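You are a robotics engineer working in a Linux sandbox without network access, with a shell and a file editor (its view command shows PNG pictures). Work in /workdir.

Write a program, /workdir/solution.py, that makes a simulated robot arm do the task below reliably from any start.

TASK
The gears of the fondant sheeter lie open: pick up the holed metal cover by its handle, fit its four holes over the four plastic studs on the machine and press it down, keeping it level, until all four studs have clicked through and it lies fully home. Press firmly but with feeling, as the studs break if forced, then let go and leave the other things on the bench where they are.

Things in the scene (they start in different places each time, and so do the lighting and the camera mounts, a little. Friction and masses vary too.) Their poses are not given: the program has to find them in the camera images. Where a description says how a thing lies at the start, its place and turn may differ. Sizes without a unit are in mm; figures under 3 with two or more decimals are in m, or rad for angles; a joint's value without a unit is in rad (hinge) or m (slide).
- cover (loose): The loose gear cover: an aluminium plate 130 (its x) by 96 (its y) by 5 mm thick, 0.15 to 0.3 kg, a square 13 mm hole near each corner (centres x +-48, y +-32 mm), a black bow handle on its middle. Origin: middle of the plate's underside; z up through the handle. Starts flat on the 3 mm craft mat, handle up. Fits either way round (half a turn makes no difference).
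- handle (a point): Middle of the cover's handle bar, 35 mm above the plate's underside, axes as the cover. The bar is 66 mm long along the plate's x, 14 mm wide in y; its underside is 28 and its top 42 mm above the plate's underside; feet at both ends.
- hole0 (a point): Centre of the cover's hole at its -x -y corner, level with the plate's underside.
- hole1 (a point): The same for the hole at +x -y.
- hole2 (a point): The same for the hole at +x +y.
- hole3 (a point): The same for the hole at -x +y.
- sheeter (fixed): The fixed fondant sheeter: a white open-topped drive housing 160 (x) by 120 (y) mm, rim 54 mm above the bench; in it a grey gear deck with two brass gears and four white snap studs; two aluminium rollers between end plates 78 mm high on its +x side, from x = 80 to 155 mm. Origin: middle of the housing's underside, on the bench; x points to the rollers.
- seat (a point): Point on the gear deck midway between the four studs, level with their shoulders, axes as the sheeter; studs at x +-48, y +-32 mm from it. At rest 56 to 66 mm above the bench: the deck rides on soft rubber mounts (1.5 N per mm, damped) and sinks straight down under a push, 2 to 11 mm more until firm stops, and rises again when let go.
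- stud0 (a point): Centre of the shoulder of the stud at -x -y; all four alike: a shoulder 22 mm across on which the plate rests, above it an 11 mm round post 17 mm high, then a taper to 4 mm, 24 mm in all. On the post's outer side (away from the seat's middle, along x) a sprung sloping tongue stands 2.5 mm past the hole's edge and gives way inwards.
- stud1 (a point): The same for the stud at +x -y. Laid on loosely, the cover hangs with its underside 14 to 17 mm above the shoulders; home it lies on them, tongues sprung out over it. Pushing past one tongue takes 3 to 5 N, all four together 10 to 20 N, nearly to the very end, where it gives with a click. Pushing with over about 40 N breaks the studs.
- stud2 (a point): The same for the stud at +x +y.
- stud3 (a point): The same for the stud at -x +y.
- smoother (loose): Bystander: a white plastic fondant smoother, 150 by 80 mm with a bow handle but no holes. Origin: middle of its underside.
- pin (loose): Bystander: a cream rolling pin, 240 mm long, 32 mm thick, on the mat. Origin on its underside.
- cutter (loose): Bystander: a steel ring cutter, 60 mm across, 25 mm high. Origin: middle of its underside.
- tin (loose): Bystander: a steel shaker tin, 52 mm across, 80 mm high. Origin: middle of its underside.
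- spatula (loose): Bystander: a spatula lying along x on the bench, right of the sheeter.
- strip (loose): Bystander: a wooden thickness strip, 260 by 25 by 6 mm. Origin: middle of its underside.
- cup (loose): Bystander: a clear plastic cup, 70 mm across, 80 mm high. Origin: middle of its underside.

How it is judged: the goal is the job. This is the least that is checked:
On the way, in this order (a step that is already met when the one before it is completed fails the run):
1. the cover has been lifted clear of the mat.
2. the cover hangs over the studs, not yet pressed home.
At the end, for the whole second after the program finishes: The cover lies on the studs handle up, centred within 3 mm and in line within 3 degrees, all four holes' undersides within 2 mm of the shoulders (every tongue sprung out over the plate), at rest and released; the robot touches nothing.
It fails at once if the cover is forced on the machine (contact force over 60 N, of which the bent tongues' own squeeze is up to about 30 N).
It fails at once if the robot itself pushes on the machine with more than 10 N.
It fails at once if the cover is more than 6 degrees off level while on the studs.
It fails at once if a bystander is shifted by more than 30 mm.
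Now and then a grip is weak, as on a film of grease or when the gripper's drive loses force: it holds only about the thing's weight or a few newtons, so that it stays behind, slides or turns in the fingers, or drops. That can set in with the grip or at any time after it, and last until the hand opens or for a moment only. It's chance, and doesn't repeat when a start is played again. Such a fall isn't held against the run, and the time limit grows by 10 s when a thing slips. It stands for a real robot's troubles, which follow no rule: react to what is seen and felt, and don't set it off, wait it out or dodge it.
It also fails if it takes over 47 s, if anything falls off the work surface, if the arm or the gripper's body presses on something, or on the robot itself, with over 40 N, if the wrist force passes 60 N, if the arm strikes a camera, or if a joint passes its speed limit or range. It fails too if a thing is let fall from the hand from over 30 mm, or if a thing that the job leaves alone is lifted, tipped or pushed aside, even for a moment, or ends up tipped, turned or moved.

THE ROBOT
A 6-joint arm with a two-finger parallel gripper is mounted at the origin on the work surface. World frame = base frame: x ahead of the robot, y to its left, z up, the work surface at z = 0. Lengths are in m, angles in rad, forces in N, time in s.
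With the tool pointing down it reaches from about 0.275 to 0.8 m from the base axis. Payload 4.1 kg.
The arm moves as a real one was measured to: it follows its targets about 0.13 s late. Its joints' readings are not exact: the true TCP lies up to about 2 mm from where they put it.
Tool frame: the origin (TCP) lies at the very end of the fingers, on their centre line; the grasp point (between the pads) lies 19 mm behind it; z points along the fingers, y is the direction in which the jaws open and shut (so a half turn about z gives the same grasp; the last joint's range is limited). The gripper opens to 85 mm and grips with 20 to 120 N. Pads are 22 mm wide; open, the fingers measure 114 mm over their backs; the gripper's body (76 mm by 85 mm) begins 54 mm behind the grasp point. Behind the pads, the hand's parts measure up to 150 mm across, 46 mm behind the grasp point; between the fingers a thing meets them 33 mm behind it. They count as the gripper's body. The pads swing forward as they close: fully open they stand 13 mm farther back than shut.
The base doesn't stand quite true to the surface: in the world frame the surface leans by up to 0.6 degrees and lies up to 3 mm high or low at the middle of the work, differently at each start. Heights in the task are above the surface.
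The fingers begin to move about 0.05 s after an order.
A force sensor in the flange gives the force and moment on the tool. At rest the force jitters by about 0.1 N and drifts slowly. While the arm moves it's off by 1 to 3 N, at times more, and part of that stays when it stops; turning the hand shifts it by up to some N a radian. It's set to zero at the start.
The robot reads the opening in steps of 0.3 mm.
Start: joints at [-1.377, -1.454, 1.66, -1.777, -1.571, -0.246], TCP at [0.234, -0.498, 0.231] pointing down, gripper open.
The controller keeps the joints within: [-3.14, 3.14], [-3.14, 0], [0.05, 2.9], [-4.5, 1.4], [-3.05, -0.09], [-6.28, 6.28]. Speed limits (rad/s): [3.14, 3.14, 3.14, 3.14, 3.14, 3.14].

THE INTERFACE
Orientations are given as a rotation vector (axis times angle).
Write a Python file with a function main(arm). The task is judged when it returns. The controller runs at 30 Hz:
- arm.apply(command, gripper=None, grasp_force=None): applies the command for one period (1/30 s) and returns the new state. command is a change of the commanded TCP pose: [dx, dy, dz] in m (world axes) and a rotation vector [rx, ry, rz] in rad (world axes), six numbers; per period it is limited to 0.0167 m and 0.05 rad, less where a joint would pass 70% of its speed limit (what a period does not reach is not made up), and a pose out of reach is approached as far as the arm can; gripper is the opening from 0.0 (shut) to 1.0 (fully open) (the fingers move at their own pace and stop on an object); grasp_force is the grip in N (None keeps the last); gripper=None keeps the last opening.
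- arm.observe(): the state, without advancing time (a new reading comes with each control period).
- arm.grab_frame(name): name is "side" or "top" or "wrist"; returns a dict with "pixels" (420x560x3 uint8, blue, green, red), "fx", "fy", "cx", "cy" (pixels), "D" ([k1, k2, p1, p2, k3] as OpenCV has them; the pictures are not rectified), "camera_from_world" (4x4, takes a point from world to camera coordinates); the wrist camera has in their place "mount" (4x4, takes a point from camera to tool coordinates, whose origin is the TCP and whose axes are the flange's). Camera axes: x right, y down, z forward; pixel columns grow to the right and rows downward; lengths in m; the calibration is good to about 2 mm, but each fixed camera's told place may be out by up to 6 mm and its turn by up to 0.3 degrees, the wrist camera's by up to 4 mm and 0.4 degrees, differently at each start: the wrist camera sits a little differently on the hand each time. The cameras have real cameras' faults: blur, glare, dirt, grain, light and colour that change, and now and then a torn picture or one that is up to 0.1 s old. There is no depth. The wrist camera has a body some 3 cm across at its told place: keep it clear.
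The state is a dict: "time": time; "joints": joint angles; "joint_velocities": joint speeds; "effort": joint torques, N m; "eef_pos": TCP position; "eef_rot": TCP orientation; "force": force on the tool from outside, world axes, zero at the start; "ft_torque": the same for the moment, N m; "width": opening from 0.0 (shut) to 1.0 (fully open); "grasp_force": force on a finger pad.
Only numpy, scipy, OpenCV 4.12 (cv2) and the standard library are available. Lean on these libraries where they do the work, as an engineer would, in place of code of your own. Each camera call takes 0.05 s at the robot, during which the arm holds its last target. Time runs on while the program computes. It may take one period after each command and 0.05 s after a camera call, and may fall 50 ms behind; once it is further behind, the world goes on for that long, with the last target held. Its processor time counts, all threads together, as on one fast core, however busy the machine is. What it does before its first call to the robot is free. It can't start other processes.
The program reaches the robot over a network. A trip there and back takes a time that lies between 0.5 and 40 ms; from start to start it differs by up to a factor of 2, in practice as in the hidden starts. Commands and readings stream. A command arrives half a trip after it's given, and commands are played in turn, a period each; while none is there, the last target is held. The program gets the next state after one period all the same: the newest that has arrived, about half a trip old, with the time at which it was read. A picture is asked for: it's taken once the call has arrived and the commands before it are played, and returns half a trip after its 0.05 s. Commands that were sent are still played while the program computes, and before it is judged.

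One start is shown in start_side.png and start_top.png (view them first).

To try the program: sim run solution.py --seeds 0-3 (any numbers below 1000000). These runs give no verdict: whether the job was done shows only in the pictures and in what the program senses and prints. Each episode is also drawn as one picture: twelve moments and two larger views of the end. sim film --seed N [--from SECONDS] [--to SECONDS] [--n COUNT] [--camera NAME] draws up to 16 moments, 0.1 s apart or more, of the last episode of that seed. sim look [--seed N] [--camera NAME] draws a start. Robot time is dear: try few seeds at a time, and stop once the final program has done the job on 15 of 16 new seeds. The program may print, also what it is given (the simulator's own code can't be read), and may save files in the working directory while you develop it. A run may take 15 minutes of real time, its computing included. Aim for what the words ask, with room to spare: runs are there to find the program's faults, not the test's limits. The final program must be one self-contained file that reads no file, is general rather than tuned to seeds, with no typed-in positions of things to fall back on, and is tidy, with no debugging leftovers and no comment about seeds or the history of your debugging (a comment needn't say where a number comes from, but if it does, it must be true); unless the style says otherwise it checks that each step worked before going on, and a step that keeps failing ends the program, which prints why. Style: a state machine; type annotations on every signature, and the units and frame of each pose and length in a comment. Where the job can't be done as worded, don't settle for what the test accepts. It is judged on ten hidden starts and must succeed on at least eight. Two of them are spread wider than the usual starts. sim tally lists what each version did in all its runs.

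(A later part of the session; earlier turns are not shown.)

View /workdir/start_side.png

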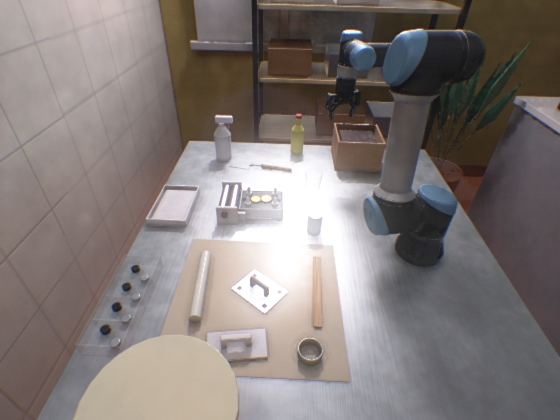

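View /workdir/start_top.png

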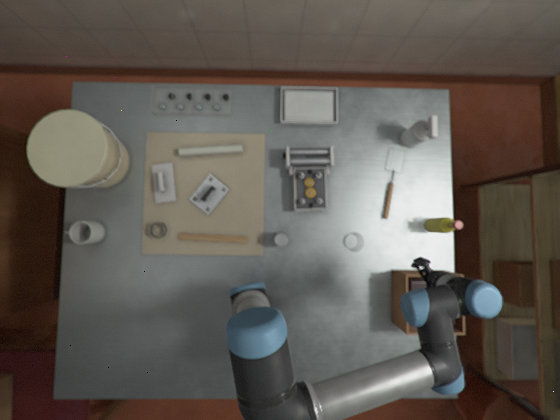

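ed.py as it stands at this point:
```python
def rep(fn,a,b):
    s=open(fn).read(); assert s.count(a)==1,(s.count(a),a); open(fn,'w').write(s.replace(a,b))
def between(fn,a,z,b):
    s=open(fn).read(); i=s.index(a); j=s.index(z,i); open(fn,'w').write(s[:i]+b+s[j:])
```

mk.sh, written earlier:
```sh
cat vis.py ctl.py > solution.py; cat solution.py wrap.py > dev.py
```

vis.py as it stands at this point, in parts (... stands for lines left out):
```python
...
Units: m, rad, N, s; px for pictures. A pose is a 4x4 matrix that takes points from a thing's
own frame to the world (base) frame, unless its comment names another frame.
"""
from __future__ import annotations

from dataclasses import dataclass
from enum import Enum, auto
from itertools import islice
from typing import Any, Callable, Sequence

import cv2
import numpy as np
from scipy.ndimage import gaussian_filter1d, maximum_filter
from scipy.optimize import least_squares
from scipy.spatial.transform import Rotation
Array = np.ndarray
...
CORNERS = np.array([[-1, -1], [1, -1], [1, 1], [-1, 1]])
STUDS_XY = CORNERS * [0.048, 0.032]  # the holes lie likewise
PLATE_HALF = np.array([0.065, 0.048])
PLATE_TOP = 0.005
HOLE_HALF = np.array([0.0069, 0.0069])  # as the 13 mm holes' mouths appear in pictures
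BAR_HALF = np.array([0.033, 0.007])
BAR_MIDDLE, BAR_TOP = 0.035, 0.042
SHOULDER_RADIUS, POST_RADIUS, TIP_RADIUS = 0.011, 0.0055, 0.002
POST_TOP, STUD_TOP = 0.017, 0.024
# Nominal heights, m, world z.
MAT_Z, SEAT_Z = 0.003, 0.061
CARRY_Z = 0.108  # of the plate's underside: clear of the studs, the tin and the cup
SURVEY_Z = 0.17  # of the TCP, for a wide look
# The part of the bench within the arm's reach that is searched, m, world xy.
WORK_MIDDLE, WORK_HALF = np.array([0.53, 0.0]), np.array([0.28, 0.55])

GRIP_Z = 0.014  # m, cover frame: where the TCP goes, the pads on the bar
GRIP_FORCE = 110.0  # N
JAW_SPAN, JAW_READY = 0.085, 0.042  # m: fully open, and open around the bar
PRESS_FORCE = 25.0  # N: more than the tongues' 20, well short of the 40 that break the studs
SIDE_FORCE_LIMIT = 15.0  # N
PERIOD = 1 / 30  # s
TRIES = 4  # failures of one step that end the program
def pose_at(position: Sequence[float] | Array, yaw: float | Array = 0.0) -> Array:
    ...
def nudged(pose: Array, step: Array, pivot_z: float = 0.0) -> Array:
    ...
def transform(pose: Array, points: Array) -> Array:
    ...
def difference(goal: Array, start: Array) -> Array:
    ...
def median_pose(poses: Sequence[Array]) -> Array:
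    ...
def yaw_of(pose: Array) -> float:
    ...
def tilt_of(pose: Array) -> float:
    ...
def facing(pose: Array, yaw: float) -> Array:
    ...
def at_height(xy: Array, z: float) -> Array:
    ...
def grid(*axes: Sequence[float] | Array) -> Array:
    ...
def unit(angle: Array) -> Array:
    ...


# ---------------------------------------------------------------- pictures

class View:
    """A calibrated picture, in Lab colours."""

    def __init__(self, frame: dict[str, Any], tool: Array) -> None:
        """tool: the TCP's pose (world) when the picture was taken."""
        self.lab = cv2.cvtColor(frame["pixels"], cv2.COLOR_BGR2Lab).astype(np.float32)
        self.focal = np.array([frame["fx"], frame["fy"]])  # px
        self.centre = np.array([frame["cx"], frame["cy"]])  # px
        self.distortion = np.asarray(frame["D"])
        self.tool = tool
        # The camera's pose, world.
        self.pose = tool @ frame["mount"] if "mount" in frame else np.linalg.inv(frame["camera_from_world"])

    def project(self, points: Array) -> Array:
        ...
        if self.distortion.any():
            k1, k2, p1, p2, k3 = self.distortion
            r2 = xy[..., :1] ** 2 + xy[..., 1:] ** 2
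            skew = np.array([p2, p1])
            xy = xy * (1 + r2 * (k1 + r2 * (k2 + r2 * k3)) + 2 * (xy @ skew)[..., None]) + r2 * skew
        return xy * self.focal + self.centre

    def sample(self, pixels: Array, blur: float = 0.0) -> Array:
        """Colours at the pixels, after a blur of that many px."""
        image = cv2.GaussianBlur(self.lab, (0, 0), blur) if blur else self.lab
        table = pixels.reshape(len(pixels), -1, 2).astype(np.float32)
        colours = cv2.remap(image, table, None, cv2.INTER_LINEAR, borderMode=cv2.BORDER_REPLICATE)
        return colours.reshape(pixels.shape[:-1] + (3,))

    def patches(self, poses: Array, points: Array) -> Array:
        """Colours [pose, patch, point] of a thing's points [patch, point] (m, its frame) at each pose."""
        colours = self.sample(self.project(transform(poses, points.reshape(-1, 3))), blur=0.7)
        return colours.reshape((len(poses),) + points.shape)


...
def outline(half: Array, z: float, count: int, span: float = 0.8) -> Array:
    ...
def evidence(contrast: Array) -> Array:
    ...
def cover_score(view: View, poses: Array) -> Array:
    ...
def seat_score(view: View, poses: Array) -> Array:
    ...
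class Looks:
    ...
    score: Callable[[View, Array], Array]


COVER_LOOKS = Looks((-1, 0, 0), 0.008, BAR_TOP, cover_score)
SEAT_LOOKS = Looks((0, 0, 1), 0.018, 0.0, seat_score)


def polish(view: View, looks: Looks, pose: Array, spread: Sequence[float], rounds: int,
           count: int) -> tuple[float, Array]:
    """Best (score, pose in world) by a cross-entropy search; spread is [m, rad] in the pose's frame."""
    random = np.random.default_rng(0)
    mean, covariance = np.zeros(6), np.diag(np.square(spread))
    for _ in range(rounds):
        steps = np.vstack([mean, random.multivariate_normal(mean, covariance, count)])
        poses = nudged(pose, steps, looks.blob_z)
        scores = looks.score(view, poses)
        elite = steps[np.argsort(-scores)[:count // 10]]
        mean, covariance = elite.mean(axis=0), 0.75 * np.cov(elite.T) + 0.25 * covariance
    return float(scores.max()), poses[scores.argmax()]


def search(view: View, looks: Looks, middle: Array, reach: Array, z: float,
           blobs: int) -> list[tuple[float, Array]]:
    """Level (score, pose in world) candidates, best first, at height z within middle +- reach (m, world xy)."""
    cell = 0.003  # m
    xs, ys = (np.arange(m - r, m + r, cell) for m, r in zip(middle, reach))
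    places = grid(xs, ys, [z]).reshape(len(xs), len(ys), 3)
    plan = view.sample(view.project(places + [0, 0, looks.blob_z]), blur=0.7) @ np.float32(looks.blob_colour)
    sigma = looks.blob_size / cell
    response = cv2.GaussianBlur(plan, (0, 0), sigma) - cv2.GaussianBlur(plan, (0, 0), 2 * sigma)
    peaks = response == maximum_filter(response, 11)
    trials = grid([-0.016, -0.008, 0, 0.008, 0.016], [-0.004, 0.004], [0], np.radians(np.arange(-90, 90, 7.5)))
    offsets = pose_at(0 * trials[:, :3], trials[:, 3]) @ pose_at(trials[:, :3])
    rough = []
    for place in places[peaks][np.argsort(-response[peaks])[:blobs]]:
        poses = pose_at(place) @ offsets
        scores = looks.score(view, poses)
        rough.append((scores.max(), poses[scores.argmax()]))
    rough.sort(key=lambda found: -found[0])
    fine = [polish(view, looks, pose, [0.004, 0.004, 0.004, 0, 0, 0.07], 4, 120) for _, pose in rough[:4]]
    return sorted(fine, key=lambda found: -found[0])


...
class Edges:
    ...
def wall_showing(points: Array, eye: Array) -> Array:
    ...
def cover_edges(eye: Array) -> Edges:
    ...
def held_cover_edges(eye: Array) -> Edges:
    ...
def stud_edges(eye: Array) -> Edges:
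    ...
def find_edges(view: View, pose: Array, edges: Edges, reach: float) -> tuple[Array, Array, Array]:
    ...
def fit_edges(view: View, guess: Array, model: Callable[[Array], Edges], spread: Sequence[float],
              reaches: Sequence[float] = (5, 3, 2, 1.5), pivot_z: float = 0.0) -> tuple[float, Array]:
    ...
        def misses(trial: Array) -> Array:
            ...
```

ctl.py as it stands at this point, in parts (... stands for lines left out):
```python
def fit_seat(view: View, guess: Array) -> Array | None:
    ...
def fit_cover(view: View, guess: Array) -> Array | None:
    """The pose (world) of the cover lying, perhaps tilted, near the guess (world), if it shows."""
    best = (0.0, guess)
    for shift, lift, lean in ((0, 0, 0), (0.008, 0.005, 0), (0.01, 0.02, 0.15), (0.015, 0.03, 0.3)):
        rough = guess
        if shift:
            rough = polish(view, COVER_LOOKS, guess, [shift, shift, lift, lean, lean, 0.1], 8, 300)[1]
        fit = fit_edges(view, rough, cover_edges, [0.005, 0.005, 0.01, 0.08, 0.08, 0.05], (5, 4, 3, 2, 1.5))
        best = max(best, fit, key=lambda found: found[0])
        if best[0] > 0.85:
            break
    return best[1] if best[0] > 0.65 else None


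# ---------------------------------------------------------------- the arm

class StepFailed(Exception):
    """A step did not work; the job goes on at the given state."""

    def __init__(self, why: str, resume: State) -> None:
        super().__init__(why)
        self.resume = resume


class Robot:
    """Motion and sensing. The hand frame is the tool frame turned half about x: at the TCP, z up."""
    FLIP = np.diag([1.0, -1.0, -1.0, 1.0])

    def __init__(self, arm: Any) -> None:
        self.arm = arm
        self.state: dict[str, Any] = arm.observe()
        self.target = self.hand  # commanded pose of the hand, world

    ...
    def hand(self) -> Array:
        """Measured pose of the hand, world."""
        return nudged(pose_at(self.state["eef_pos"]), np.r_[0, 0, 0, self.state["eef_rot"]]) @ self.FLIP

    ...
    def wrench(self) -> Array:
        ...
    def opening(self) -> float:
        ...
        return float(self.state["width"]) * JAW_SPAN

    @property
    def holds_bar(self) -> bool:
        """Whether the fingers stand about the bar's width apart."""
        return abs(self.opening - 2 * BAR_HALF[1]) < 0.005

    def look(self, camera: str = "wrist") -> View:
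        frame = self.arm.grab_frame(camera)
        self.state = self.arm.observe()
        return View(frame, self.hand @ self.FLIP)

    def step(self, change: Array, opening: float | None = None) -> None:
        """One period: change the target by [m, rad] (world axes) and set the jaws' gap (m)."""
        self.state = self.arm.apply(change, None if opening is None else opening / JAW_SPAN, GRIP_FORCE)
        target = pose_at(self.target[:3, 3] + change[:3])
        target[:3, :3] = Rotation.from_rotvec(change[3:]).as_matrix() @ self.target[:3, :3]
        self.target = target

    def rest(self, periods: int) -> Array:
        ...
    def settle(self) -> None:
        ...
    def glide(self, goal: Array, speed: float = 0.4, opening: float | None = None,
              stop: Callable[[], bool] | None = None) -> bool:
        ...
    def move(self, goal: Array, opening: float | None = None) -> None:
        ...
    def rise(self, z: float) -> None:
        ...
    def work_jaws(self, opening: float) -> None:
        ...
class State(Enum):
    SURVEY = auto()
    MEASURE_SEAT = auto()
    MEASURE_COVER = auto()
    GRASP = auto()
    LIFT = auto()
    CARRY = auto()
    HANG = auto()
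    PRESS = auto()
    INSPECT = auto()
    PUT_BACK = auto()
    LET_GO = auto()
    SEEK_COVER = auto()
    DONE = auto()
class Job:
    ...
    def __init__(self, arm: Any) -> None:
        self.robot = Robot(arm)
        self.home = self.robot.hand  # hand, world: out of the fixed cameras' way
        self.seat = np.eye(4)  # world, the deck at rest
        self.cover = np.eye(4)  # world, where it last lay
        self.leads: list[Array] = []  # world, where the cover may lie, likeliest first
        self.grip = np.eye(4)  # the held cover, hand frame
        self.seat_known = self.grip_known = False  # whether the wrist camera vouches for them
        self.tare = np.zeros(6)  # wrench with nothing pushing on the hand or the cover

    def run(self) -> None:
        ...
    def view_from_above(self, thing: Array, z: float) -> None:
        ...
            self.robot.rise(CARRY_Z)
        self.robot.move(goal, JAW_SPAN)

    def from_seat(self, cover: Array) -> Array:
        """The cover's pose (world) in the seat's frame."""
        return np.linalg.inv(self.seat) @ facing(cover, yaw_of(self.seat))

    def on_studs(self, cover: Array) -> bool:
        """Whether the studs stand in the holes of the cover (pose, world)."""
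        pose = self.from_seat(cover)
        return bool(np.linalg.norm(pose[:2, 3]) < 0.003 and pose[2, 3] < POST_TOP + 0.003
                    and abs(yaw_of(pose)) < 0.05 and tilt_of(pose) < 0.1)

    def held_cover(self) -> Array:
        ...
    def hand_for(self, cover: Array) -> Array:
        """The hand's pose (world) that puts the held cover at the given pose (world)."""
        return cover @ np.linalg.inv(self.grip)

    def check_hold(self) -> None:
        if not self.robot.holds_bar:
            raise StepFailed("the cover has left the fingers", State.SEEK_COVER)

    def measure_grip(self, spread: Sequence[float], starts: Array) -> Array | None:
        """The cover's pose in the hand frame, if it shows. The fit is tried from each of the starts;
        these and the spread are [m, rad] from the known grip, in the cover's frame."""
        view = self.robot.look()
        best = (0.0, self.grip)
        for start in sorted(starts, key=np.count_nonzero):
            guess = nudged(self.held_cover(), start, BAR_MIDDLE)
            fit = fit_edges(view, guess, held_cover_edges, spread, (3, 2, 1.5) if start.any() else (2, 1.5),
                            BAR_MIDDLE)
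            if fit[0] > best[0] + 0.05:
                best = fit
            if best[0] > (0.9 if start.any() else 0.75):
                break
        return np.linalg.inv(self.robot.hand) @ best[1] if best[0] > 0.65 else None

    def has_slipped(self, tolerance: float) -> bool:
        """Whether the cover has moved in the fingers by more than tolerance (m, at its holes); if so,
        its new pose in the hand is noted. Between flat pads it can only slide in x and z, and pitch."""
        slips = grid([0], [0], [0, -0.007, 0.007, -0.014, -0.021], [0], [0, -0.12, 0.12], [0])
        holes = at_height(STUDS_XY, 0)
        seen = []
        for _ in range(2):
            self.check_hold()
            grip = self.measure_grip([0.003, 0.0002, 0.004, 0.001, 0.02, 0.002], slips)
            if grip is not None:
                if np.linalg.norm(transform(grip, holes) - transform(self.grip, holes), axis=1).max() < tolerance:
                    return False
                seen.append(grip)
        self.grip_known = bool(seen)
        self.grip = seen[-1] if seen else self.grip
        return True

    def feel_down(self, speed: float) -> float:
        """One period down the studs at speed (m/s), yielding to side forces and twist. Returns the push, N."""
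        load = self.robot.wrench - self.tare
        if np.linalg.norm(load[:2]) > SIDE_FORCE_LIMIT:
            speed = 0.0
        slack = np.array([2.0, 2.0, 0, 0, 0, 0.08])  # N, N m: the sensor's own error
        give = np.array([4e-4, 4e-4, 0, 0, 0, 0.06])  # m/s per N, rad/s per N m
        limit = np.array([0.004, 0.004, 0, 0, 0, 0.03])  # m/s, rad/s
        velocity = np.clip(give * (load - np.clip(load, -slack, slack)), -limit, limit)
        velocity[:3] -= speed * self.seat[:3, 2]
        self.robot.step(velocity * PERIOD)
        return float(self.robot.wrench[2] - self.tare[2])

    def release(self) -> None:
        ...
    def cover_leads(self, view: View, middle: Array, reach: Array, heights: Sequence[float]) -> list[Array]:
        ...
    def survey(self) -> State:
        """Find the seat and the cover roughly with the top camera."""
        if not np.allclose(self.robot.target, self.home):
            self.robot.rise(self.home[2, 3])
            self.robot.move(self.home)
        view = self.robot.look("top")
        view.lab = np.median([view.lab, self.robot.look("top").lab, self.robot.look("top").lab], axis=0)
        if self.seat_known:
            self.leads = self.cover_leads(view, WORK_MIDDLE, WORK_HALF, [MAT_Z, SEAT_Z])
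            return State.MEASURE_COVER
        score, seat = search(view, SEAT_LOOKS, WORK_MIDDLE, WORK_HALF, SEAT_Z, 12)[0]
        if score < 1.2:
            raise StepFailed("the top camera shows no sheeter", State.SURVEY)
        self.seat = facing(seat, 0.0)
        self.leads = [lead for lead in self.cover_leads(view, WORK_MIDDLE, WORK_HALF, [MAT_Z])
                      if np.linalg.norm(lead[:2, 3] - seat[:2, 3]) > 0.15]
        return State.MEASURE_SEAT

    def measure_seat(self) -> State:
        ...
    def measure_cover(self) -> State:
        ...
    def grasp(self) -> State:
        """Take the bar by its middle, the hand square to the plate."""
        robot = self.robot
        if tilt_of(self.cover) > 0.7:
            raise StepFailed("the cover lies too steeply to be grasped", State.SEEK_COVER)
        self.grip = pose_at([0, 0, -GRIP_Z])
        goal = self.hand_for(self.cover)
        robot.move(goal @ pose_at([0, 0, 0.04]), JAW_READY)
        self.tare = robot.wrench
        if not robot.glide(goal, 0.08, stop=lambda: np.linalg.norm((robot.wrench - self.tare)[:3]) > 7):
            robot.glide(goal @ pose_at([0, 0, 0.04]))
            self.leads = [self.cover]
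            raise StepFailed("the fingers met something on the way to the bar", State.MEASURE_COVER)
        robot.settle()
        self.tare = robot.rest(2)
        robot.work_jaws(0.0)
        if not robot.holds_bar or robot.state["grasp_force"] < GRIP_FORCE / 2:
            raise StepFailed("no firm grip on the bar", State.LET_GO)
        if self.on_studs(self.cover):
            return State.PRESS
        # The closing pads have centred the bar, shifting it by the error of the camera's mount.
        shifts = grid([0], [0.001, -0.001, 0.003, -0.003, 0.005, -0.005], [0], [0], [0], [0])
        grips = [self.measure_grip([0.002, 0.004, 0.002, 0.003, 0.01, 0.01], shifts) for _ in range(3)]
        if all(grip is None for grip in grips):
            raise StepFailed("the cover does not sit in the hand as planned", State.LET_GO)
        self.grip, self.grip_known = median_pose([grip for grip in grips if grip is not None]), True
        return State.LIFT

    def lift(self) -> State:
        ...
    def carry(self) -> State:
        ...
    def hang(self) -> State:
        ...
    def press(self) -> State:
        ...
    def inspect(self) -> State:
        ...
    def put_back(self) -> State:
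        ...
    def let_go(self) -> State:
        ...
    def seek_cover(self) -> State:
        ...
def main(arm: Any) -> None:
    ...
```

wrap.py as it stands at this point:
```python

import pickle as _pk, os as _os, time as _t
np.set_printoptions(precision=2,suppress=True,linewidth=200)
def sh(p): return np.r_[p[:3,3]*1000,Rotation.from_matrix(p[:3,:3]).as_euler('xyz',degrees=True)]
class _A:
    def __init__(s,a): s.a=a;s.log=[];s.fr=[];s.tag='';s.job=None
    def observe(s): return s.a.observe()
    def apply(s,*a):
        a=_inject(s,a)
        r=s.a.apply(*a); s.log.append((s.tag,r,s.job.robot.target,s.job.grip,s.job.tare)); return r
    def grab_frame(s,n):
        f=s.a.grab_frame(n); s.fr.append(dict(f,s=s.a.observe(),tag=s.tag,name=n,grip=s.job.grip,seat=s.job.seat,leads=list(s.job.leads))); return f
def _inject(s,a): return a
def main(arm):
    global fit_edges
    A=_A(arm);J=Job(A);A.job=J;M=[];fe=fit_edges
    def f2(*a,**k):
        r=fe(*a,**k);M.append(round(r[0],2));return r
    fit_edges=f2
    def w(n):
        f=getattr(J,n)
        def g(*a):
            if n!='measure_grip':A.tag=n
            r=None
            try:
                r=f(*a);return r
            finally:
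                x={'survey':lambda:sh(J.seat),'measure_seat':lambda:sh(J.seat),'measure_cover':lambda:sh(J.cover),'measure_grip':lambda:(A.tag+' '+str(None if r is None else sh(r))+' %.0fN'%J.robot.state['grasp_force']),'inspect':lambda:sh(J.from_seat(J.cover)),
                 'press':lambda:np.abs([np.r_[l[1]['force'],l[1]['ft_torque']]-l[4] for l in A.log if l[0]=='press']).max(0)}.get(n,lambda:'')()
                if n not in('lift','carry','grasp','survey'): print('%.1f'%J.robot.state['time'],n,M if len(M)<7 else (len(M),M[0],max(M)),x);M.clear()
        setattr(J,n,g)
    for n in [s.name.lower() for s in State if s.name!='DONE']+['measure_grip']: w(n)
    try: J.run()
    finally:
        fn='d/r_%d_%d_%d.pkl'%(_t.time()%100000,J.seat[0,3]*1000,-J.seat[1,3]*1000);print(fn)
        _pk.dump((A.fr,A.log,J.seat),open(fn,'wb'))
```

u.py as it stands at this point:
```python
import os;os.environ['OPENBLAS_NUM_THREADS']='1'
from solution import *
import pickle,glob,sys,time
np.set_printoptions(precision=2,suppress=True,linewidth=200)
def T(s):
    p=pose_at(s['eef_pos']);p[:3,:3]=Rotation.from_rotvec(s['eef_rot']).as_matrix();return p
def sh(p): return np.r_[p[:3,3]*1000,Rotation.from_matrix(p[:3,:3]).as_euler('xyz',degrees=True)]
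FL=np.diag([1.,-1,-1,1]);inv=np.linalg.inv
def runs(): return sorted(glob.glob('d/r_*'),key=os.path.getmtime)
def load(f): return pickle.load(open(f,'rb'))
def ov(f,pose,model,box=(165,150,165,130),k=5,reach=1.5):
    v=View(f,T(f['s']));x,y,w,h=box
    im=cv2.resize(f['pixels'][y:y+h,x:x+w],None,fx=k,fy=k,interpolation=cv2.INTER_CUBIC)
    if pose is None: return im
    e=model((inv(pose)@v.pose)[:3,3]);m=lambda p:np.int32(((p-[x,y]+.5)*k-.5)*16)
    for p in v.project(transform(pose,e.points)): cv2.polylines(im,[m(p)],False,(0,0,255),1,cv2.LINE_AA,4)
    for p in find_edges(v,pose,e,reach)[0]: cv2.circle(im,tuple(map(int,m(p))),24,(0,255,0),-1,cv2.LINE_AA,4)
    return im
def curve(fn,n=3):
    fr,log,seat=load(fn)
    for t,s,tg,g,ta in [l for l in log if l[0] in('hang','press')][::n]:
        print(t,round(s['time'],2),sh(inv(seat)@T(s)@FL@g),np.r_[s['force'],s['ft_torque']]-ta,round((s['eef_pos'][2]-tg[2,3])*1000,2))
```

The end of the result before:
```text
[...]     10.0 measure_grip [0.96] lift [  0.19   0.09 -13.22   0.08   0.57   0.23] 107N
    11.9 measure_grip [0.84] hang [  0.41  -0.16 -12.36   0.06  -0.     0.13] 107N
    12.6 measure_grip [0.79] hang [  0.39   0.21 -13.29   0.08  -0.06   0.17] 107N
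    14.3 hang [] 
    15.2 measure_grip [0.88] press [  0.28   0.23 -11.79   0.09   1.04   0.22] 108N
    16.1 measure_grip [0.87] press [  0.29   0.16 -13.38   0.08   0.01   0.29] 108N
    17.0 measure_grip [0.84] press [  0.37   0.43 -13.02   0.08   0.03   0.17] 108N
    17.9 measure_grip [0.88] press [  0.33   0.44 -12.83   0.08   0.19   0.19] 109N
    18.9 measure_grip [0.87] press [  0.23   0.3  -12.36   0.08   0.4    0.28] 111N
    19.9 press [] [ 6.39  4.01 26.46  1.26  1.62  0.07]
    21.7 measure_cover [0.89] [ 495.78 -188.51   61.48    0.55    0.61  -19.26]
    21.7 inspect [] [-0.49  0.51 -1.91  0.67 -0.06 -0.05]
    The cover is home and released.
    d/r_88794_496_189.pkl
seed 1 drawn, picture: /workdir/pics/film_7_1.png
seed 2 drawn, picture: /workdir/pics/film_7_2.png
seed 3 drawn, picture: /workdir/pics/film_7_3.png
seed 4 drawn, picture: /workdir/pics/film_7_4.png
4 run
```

```bash
cd /workdir; python3 - <<'E'
from u import *
rows=[]
for fn in runs():
    fr,log,seat=load(fn)
    H=[f for f in fr if f['tag'] in('grasp','lift','hang','press')]
    L=[f for f in H if f['tag']=='lift'];G=[f for f in H if f['tag']=='hang'];P=[f for f in H if f['tag']=='press'] or G
    rows.append(np.hstack([ov(f,None,None,(160,140,170,150),2) for f in [H[0],L[-1],G[0],G[-1],P[0],P[-1]]]));print(fn)
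cv2.imwrite('m.png',np.vstack(rows))
E
```

View /workdir/m.png

```text
d/r_88568_523_148.pkl
d/r_88791_450_335.pkl
d/r_88793_453_230.pkl
d/r_88794_496_189.pkl
d/r_88809_532_225.pkl
```

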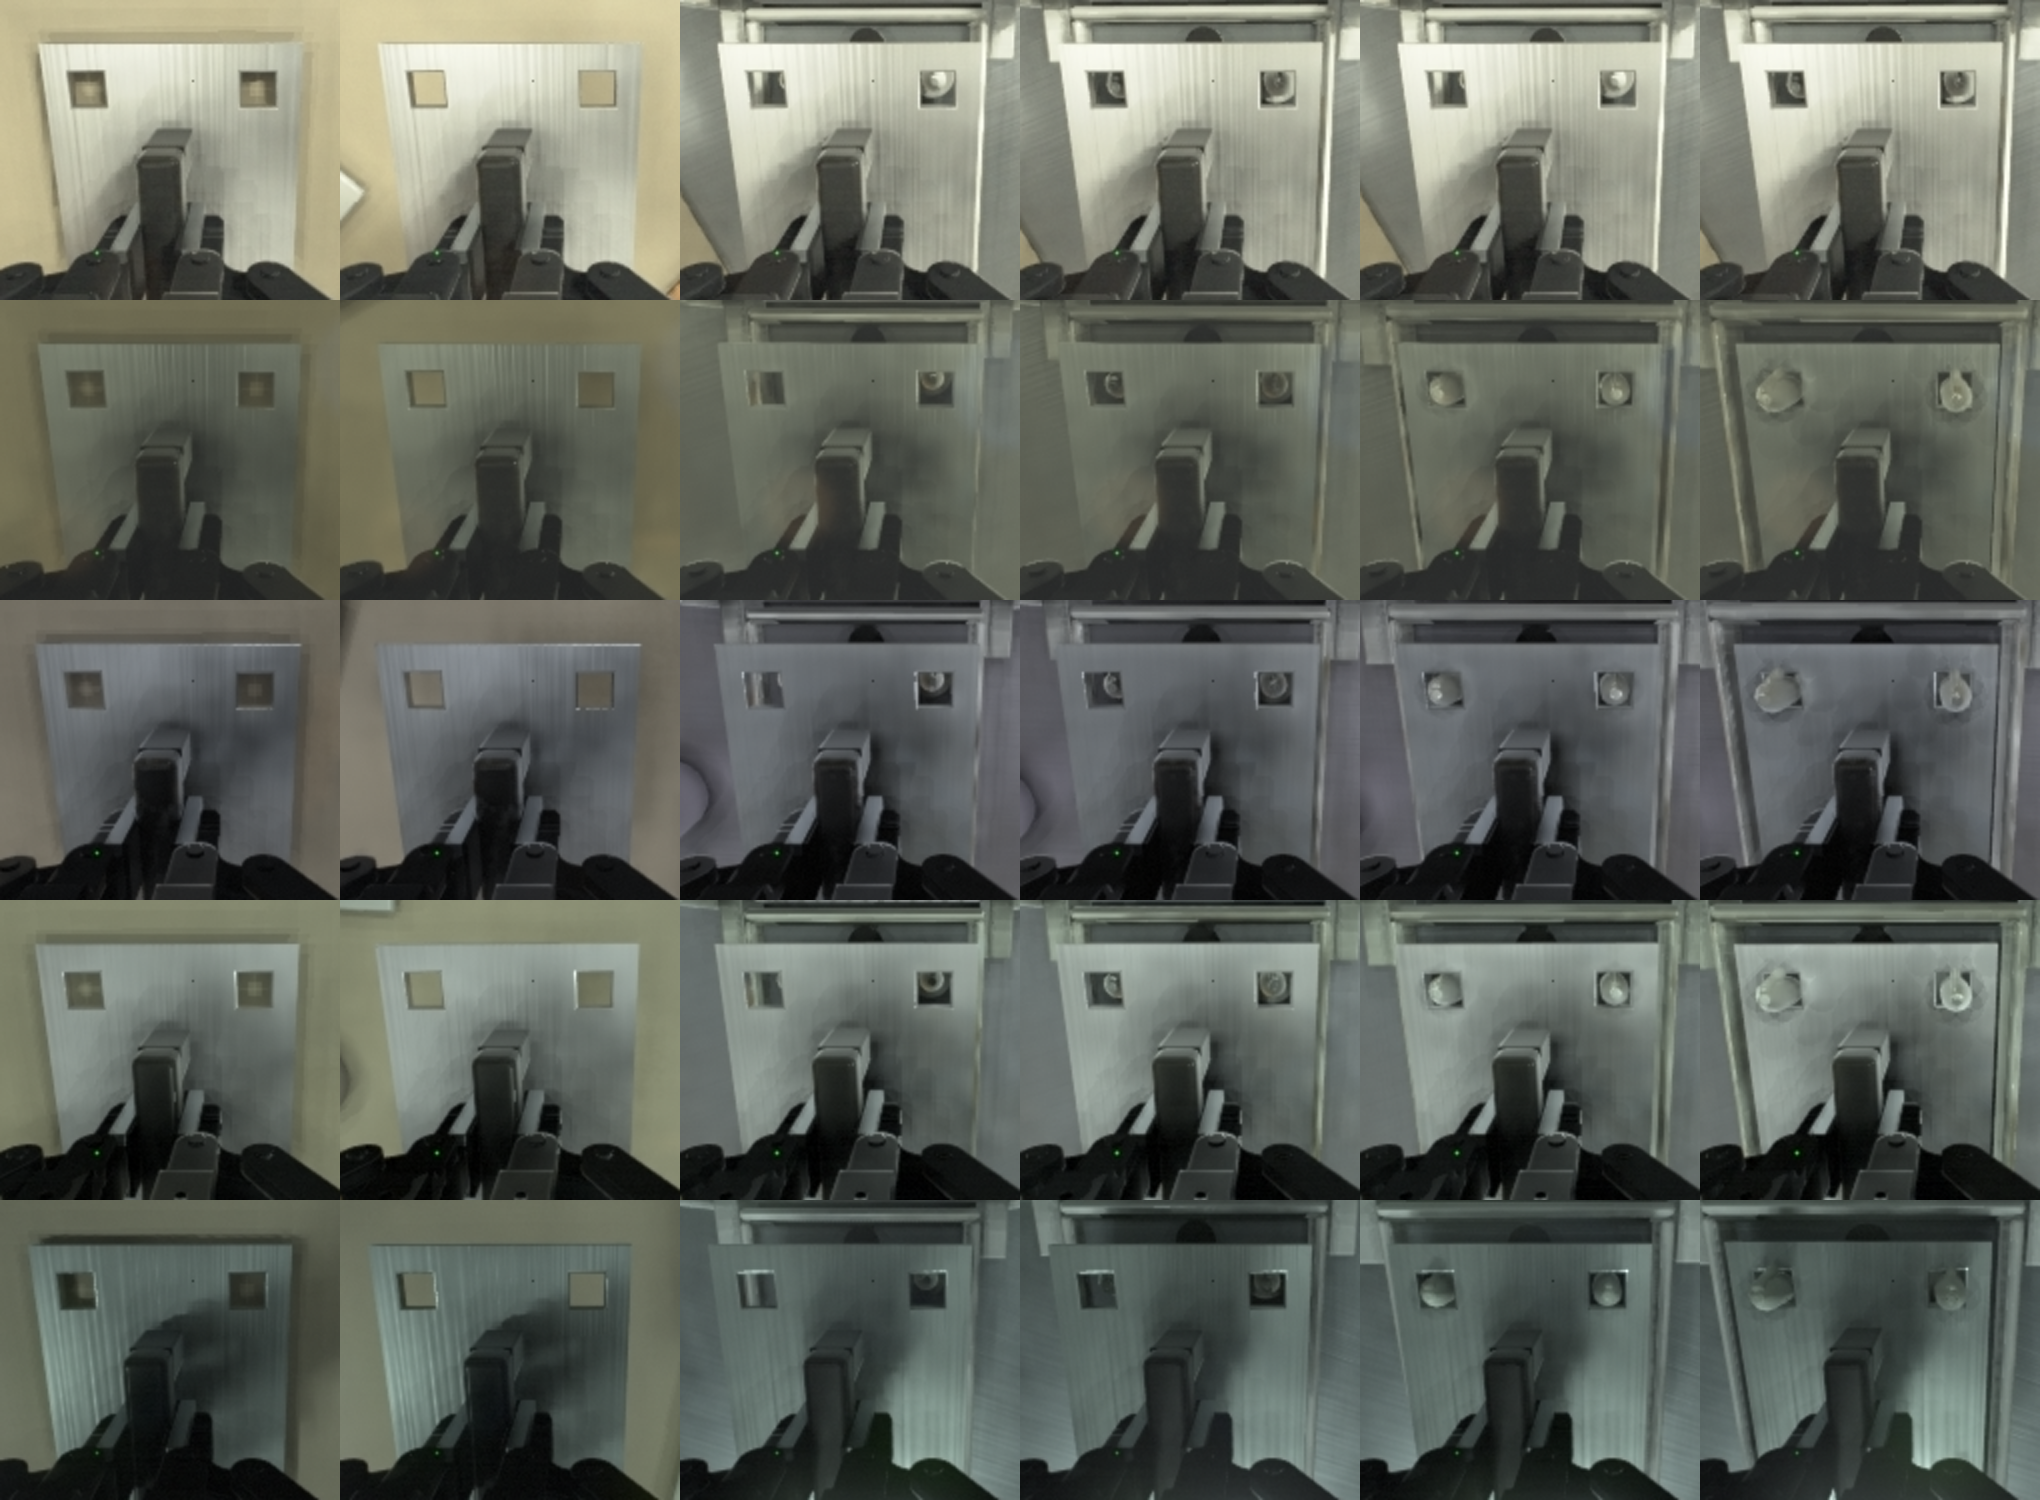

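```bash
cd /workdir; python3 - <<'E'
from ed import *
between('vis.py','    def sample(self','    def patches','''    def sample(self, pixels: Array, image: Array | None = None) -> Array:
        """Values at the pixels, of the picture or of an image made from it."""
        table = pixels.reshape(len(pixels), -1, 2).astype(np.float32)
        values = cv2.remap(self.lab if image is None else image, table, None, cv2.INTER_LINEAR,
                           borderMode=cv2.BORDER_REPLICATE)
        return values.reshape(pixels.shape[:-1] + (-1,))

    @cached_property
    def smooth(self) -> Array:
        """The picture with its grain softened."""
        return cv2.GaussianBlur(self.lab, (0, 0), 0.7)

    @cached_property
    def lines(self) -> Array:
        """Where lines run and which way, as doubled-angle vectors: much the same in any light."""
        grey = cv2.GaussianBlur(self.lab[..., 0], (0, 0), 0.8)
        dx, dy = (cv2.Sobel(grey, cv2.CV_32F, *order, scale=1 / 8) for order in ((1, 0), (0, 1)))
        lines = np.dstack([dx * dx - dy * dy, 2 * dx * dy]) / (dx * dx + dy * dy + 9)[..., None]
        return lines - cv2.GaussianBlur(lines, (0, 0), 4)

''')
rep('vis.py','reshape(-1, 3))), blur=0.7)','reshape(-1, 3))), self.smooth)')
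rep('vis.py','blob_z]), blur=0.7)','blob_z]), view.smooth)')
rep('vis.py','from itertools','from functools import cached_property, partial\nfrom itertools')
rep('vis.py','''def polish(view: View, looks: Looks, pose: Array, spread: Sequence[float], rounds: int,
           count: int) -> tuple[float, Array]:
    """Best (score, pose in world) by a cross-entropy search; spread is [m, rad] in the pose's frame."""''','''def polish(score: Callable[[Array], Array], pose: Array, pivot_z: float, spread: Sequence[float],
           rounds: int, count: int) -> tuple[float, Array]:
    """Best (score, pose) near the pose, in the same parent frame, by a cross-entropy search.
    pivot_z (m) and spread ([m, rad]) are in the pose's own frame."""''')
rep('vis.py','''nudged(pose, steps, looks.blob_z)
        scores = looks.score(view, poses)''','''nudged(pose, steps, pivot_z)
        scores = score(poses)''')
rep('vis.py','''    fine = [polish(view, looks, pose, [0.004, 0.004, 0.004, 0, 0, 0.07], 4, 120) for _, pose in rough[:4]]''','''    fine = [polish(partial(looks.score, view), pose, looks.blob_z, [0.004, 0.004, 0.004, 0, 0, 0.07], 4, 120)
            for _, pose in rough[:6]]''')
rep('vis.py','''    def __init__(self, frame: dict[str, Any], tool: Array) -> None:
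        """tool: the TCP's pose (world) when the picture was taken."""''','''    def __init__(self, frame: dict[str, Any], hand: Array) -> None:''')
rep('vis.py','''        self.tool = tool
        # The camera's pose, world.
        self.pose = tool @ frame["mount"] if''','''        self.hand = hand  # pose of the hand when the picture was taken, world
        # The camera's pose, world.
        self.pose = hand @ TOOL @ frame["mount"] if''')
rep('vis.py','GRIP_Z = 0.014','''# The tool frame in the hand frame, and the reverse. The hand frame is at the TCP too, but has z up.
TOOL = np.diag([1.0, -1.0, -1.0, 1.0])
GRIP_Z = 0.014''')
rep('ctl.py','''    """Motion and sensing. The hand frame is the tool frame turned half about x: at the TCP, z up."""
    FLIP = np.diag([1.0, -1.0, -1.0, 1.0])
''','''    """Motion and sensing."""
''')
rep('ctl.py',']]) @ self.FLIP',']]) @ TOOL');rep('ctl.py','self.hand @ self.FLIP','self.hand')
rep('ctl.py','''polish(view, COVER_LOOKS, guess, [shift, shift, lift, lean, lean, 0.1], 8, 300)[1]''','''polish(partial(cover_score, view), guess, BAR_TOP,
                           [shift, shift, lift, lean, lean, 0.1], 8, 300)[1]''')
rep('ctl.py','''# ---------------------------------------------------------------- the arm
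''','''def fit_grip(view: View, planned: Array) -> Array | None:
    """The freshly gripped cover's pose near the planned one, both in the hand frame, if it shows.
    The closing pads centre the bar, which shifts it along y by the error of the camera's mount."""
    fits = [fit_edges(view, view.hand @ planned @ pose_at([0, shift, 0]), held_cover_edges,
                      [0.002, 0.004, 0.002, 0.003, 0.008, 0.008], (3, 2, 1.5), BAR_MIDDLE)
            for shift in (0, -0.002, 0.002, -0.004, 0.004)]
    match, pose = max(fits, key=lambda fit: fit[0])
    return np.linalg.inv(view.hand) @ pose if match > 0.65 else None


class GripWatch:
    """Follows the cover in the hand by how it looked when it was gripped.
    Between flat pads it can only slide in x and z, and pitch."""
    # Slips that are tried, [m, rad], cover frame.
    SMALL = grid(np.linspace(-0.003, 0.003, 7), [0], np.linspace(-0.008, 0.008, 9),
                 [0], np.linspace(-0.09, 0.09, 7), [0])
    LARGE = grid(np.linspace(-0.009, 0.009, 19), [0], np.linspace(-0.026, 0.010, 19),
                 [0], np.linspace(-0.3, 0.3, 21), [0])

    def __init__(self, view: View, grip: Array) -> None:
        self.grip = grip  # the cover in this view, hand frame
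        plate = grid(np.arange(0.005, 0.066, 0.001), np.arange(-0.048, 0.049, 0.001), [PLATE_TOP])
        in_hole = (np.abs(np.abs(plate[:, :2]) - STUDS_XY[2]) < HOLE_HALF - 0.0005).all(axis=1)
        behind_handle = (plate[:, 0] < 0.029) & (np.abs(plate[:, 1]) < 0.024)
        bar = grid(np.arange(0.016, 0.038, 0.0007), np.arange(-0.008, 0.008, 0.0007), [BAR_TOP - 0.003])
        marks = []
        for points, count in ((plate[~in_hole & ~behind_handle], 400), (bar, 150)):
            clearness = np.linalg.norm(self.lines_at(view, grip[None], points)[0], axis=1)
            marks.append(points[np.argsort(-clearness)[:count]])
        self.points = np.concatenate(marks)  # m, cover frame
        self.reference = self.lines_at(view, grip[None], self.points).ravel()

    @staticmethod
    def lines_at(view: View, grips: Array, points: Array) -> Array:
        """Line vectors at the points (m, cover frame) for each pose of the cover (hand frame)."""
        return view.sample(view.project(transform(view.hand @ grips, points)), view.lines)

    def likeness(self, view: View, grips: Array) -> Array:
        """Correlation with the reference for each pose of the cover (hand frame)."""
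        lines = self.lines_at(view, grips, self.points).reshape(len(grips), -1)
        return lines @ self.reference / (np.linalg.norm(lines, axis=1) * np.linalg.norm(self.reference) + 1e-6)

    def locate(self, view: View, last: Array) -> Array | None:
        """The cover's pose, sought first near the last one (both hand frame), if it shows."""
        for origin, slips in ((last, self.SMALL), (self.grip, self.LARGE)):
            grips = nudged(origin, slips, BAR_MIDDLE)
            likeness, grip = polish(partial(self.likeness, view), grips[self.likeness(view, grips).argmax()],
                                    BAR_MIDDLE, [0.0006, 0, 0.001, 0, 0.015, 0], 4, 80)
            if likeness > 0.5:
                return grip
        return None


# ---------------------------------------------------------------- the arm
''')
between('ctl.py','    def measure_grip','    def feel_down','''    def has_slipped(self, tolerance: float) -> bool:
        """Whether two looks agree that the cover has moved in the fingers by more than tolerance
        (m, at its holes). If so, its new pose in the hand is noted."""
        holes = at_height(STUDS_XY, 0)
        seen = []
        for _ in range(2):
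            self.check_hold()
            grip = self.watch.locate(self.robot.look(), self.grip)
            if grip is not None:
                if np.linalg.norm(transform(grip, holes) - transform(self.grip, holes), axis=1).max() < tolerance:
                    return False
                seen.append(grip)
        self.check_hold()
        self.grip_known = bool(seen)
        self.grip = seen[-1] if seen else self.grip
        return True

''')
rep('ctl.py','''        self.seat_known = self.grip_known''','''        self.watch: GripWatch  # made at each grasp
        self.seat_known = self.grip_known''')
between('ctl.py','''        self.grip = pose_at([0, 0, -GRIP_Z])''','        robot.move(goal @ pose_at([0, 0, 0.04])','''        if tilt_of(self.from_seat(self.cover)) < 0.035:  # level, as far as the camera can tell
            self.cover = self.levelled(self.cover)
        self.grip = pose_at([0, self.grip[1, 3], -GRIP_Z])  # y: where the pads centred it last time
        goal = self.hand_for(self.cover)
''')
between('ctl.py','''        if self.on_studs(self.cover):
            return State.PRESS''','    def lift','''        hanging = self.on_studs(self.cover)
        if not hanging:
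            grips = [grip for _ in range(3) if (grip := fit_grip(robot.look(), self.grip)) is not None]
            if not grips:
                raise StepFailed("the cover does not sit in the hand as planned", State.LET_GO)
            self.grip = median_pose(grips)
        self.watch, self.grip_known = GripWatch(robot.look(pictures=3), self.grip), True
        if hanging:
            robot.move(self.hand_for(self.levelled(self.cover)))
        return State.PRESS if hanging else State.LIFT

''')
rep('ctl.py','''    def on_studs(self''','''    def levelled(self, cover: Array) -> Array:
        """The cover's pose (world) turned parallel to the seat, and so to the bench."""
        pose = np.linalg.inv(self.seat) @ cover
        return self.seat @ pose_at(pose[:3, 3], yaw_of(pose))

    def on_studs(self''')
between('ctl.py','    def look(self','    def step(self','''    def look(self, camera: str = "wrist", pictures: int = 1) -> View:
        """A view from the camera: the median of that many pictures."""
        frames = [self.arm.grab_frame(camera) for _ in range(pictures)]
        self.state = self.arm.observe()
        pixels = np.sort([frame["pixels"] for frame in frames], axis=0)[pictures // 2]
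        return View({**frames[0], "pixels": pixels}, self.hand)

''')
between('ctl.py','        view = self.robot.look("top")','        if self.seat_known:','        view = self.robot.look("top", 3)\n')
rep('wrap.py',"+['measure_grip']","")
rep('wrap.py',"    fit_edges=f2\n","""    fit_edges=f2
    lo=GripWatch.locate
    def l2(s,v,last):
        r=lo(s,v,last);M.append('None' if r is None else '%.2f:%.1f,%.1f,%.1f'%(s.likeness(v,r[None])[0],*(sh(r)-sh(s.grip))[[0,2,4]]));return r
    GripWatch.locate=l2
""")
rep('wrap.py',"('lift','carry','grasp','survey')","('carry','survey')")
rep('wrap.py',"x={","x={'grasp':lambda:(sh(J.grip),round(J.robot.state['grasp_force'])),")
rep('wrap.py',"M if len(M)<7 else (len(M),M[0],max(M))","M if n!='grasp' else max(M+[0])")
E
sh mk.sh; sed -i "s/View(f,T(f\['s'\]))/View(f,T(f['s'])@FL)/" u.py; echo "V=lambda f:View(f,T(f['s'])@FL)" >>u.py; python3 - <<'E'
from u import *
for fn in runs():
    fr,log,seat=load(fn)
    H=[]
    for f in fr:
        if f['tag'] in('grasp','lift','hang','press'):H.append(f)
        elif H:break
    t=time.process_time();g=fit_grip(V(H[0]),pose_at([0,0,-.014]));w=GripWatch(V(H[0]),g);print(fn,sh(g),time.process_time()-t)
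    for f in H[1:]:
        v=V(f);t=time.process_time();r=w.locate(v,g);t=time.process_time()-t
        G=nudged(g,w.LARGE,BAR_MIDDLE);L=w.likeness(v,G);h=at_height(STUDS_XY,0);d=np.linalg.norm(transform(G,h)-transform(g,h),axis=2).max(1)
        print('  ',f['tag'],w.likeness(v,g[None]),None if r is None else (sh(r)-sh(g))[[0,2,4]],'far',L[d>.003].max().round(2),L[d>.008].max().round(2),round(t,2))
t=time.process_time();np.sort([f['pixels']],axis=0);print(time.process_time()-t);np.sort([f['pixels']]*3,axis=0);print(time.process_time()-t)
E
```

```text
d/r_88568_523_148.pkl [  0.38  -1.06 -13.44   0.01   0.09   0.09] 0.14452924
   lift [0.99] [ 0.06  0.24 -0.01] far 0.92 0.83 0.04
   lift [0.97] [0.07 0.35 0.07] far 0.9 0.81 0.02
   hang [0.87] [ 0.06 -0.21 -0.14] far 0.81 0.74 0.03
   hang [0.88] [ 0.08  0.02 -0.13] far 0.83 0.75 0.02
   hang [0.88] [ 0.1   0.05 -0.13] far 0.83 0.75 0.03
   hang [0.88] [ 0.13 -0.02 -0.2 ] far 0.83 0.75 0.03
   hang [0.88] [ 0.12  0.08 -0.14] far 0.83 0.75 0.02
   hang [0.89] [ 0.06  0.03 -0.1 ] far 0.83 0.75 0.02
d/r_88791_450_335.pkl [  0.32  -0.27 -14.04   0.03   0.03  -0.15] 0.05175285999999968
   grasp [1.] [-0.03 -0.05  0.02] far 0.92 0.83 0.02
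   grasp [1.] [-0.02  0.04  0.03] far 0.92 0.83 0.02
   lift [0.99] [ 0.03 -0.06 -0.01] far 0.92 0.83 0.02
   lift [0.94] [-0.03  0.28  0.18] far 0.86 0.75 0.02
   hang [0.8] [ 0.22 -0.25 -0.44] far 0.75 0.69 0.02
   hang [0.86] [ 0.12 -0.89 -0.44] far 0.82 0.73 0.02
   press [0.8] [ 0.05 -1.03 -0.47] far 0.76 0.68 0.02
   press [0.8] [ 0.18 -0.82 -0.58] far 0.74 0.67 0.02
   press [0.69] [ 0.45  0.23 -0.53] far 0.65 0.6 0.02
   press [0.67] [ 0.31  0.05 -0.41] far 0.6 0.57 0.02
d/r_88793_453_230.pkl [  0.32   0.17 -13.69   0.01  -0.04   0.08] 0.05020692999999987
   grasp [1.] [ 0.01  0.03 -0.01] far 0.92 0.79 0.02
   grasp [1.] [ 0.01  0.03 -0.01] far 0.92 0.78 0.02
   lift [0.98] [-0.01  0.19  0.07] far 0.9 0.77 0.02
   lift [0.92] [-0.04  0.34  0.19] far 0.84 0.72 0.02
   hang [0.69] [-0.04 -0.34 -0.1 ] far 0.62 0.53 0.02
   hang [0.69] [ 0.19 -0.38 -0.46] far 0.62 0.53 0.02
   hang [0.75] [-0.11 -0.51 -0.14] far 0.69 0.59 0.03
   press [0.7] [ 0.08 -0.66 -0.42] far 0.64 0.55 0.02
   press [0.68] [ 0.34 -0.85 -0.69] far 0.64 0.55 0.03
   press [0.58] [ 0.43  0.04 -0.34] far 0.55 0.49 0.02
   press [0.58] [ 0.51 -0.02 -0.59] far 0.55 0.46 0.02
   press [0.56] [ 0.53  0.4  -0.36] far 0.53 0.5 0.02
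d/r_88794_496_189.pkl [  0.25   0.13 -13.39   0.08   0.14   0.19] 0.05266813999999975
   grasp [1.] [ 0.04 -0.   -0.05] far 0.93 0.74 0.03
   grasp [1.] [ 0.04 -0.06 -0.07] far 0.93 0.74 0.02
   lift [0.99] [ 0.07  0.01 -0.03] far 0.92 0.74 0.02
   lift [0.97] [0.06 0.06 0.01] far 0.91 0.71 0.02
   hang [0.74] [ 0.3   0.03 -0.12] far 0.69 0.6 0.02
   hang [0.77] [ 0.27 -0.19 -0.41] far 0.72 0.64 0.02
   press [0.74] [0.1  0.98 0.15] far 0.7 0.61 0.02
   press [0.66] [ 0.03 -0.03 -0.17] far 0.61 0.52 0.02
   press [0.57] [ 0.55 -0.08 -0.76] far 0.54 0.44 0.02
   press [0.57] [ 0.65  0.13 -0.84] far 0.54 0.44 0.02
   press [0.58] [ 0.56 -0.01 -0.74] far 0.54 0.45 0.02
d/r_88809_532_225.pkl [ -0.01   2.89 -13.33  -0.02  -0.01   0.17] 0.04781638999999949
   grasp [1.] [ 0.04 -0.06 -0.07] far 0.92 0.78 0.02
   grasp [1.] [ 0.04 -0.06 -0.07] far 0.92 0.78 0.02
   lift [0.97] [0.   0.07 0.  ] far 0.91 0.75 0.02
   lift [0.82] [0.1  0.48 0.04] far 0.75 0.59 0.02
   hang [0.72] [ 0.05 -0.61 -0.27] far 0.66 0.57 0.02
   hang [0.72] [ 0.05 -0.53 -0.27] far 0.66 0.57 0.02
   hang [0.69] [-0.09 -1.74 -0.37] far 0.65 0.55 0.02
   press [0.68] [-0.15 -0.52 -0.08] far 0.62 0.53 0.02
   press [0.68] [-0.17 -0.52 -0.12] far 0.62 0.53 0.02
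8.905999999875291e-05
0.008356879999999123
```

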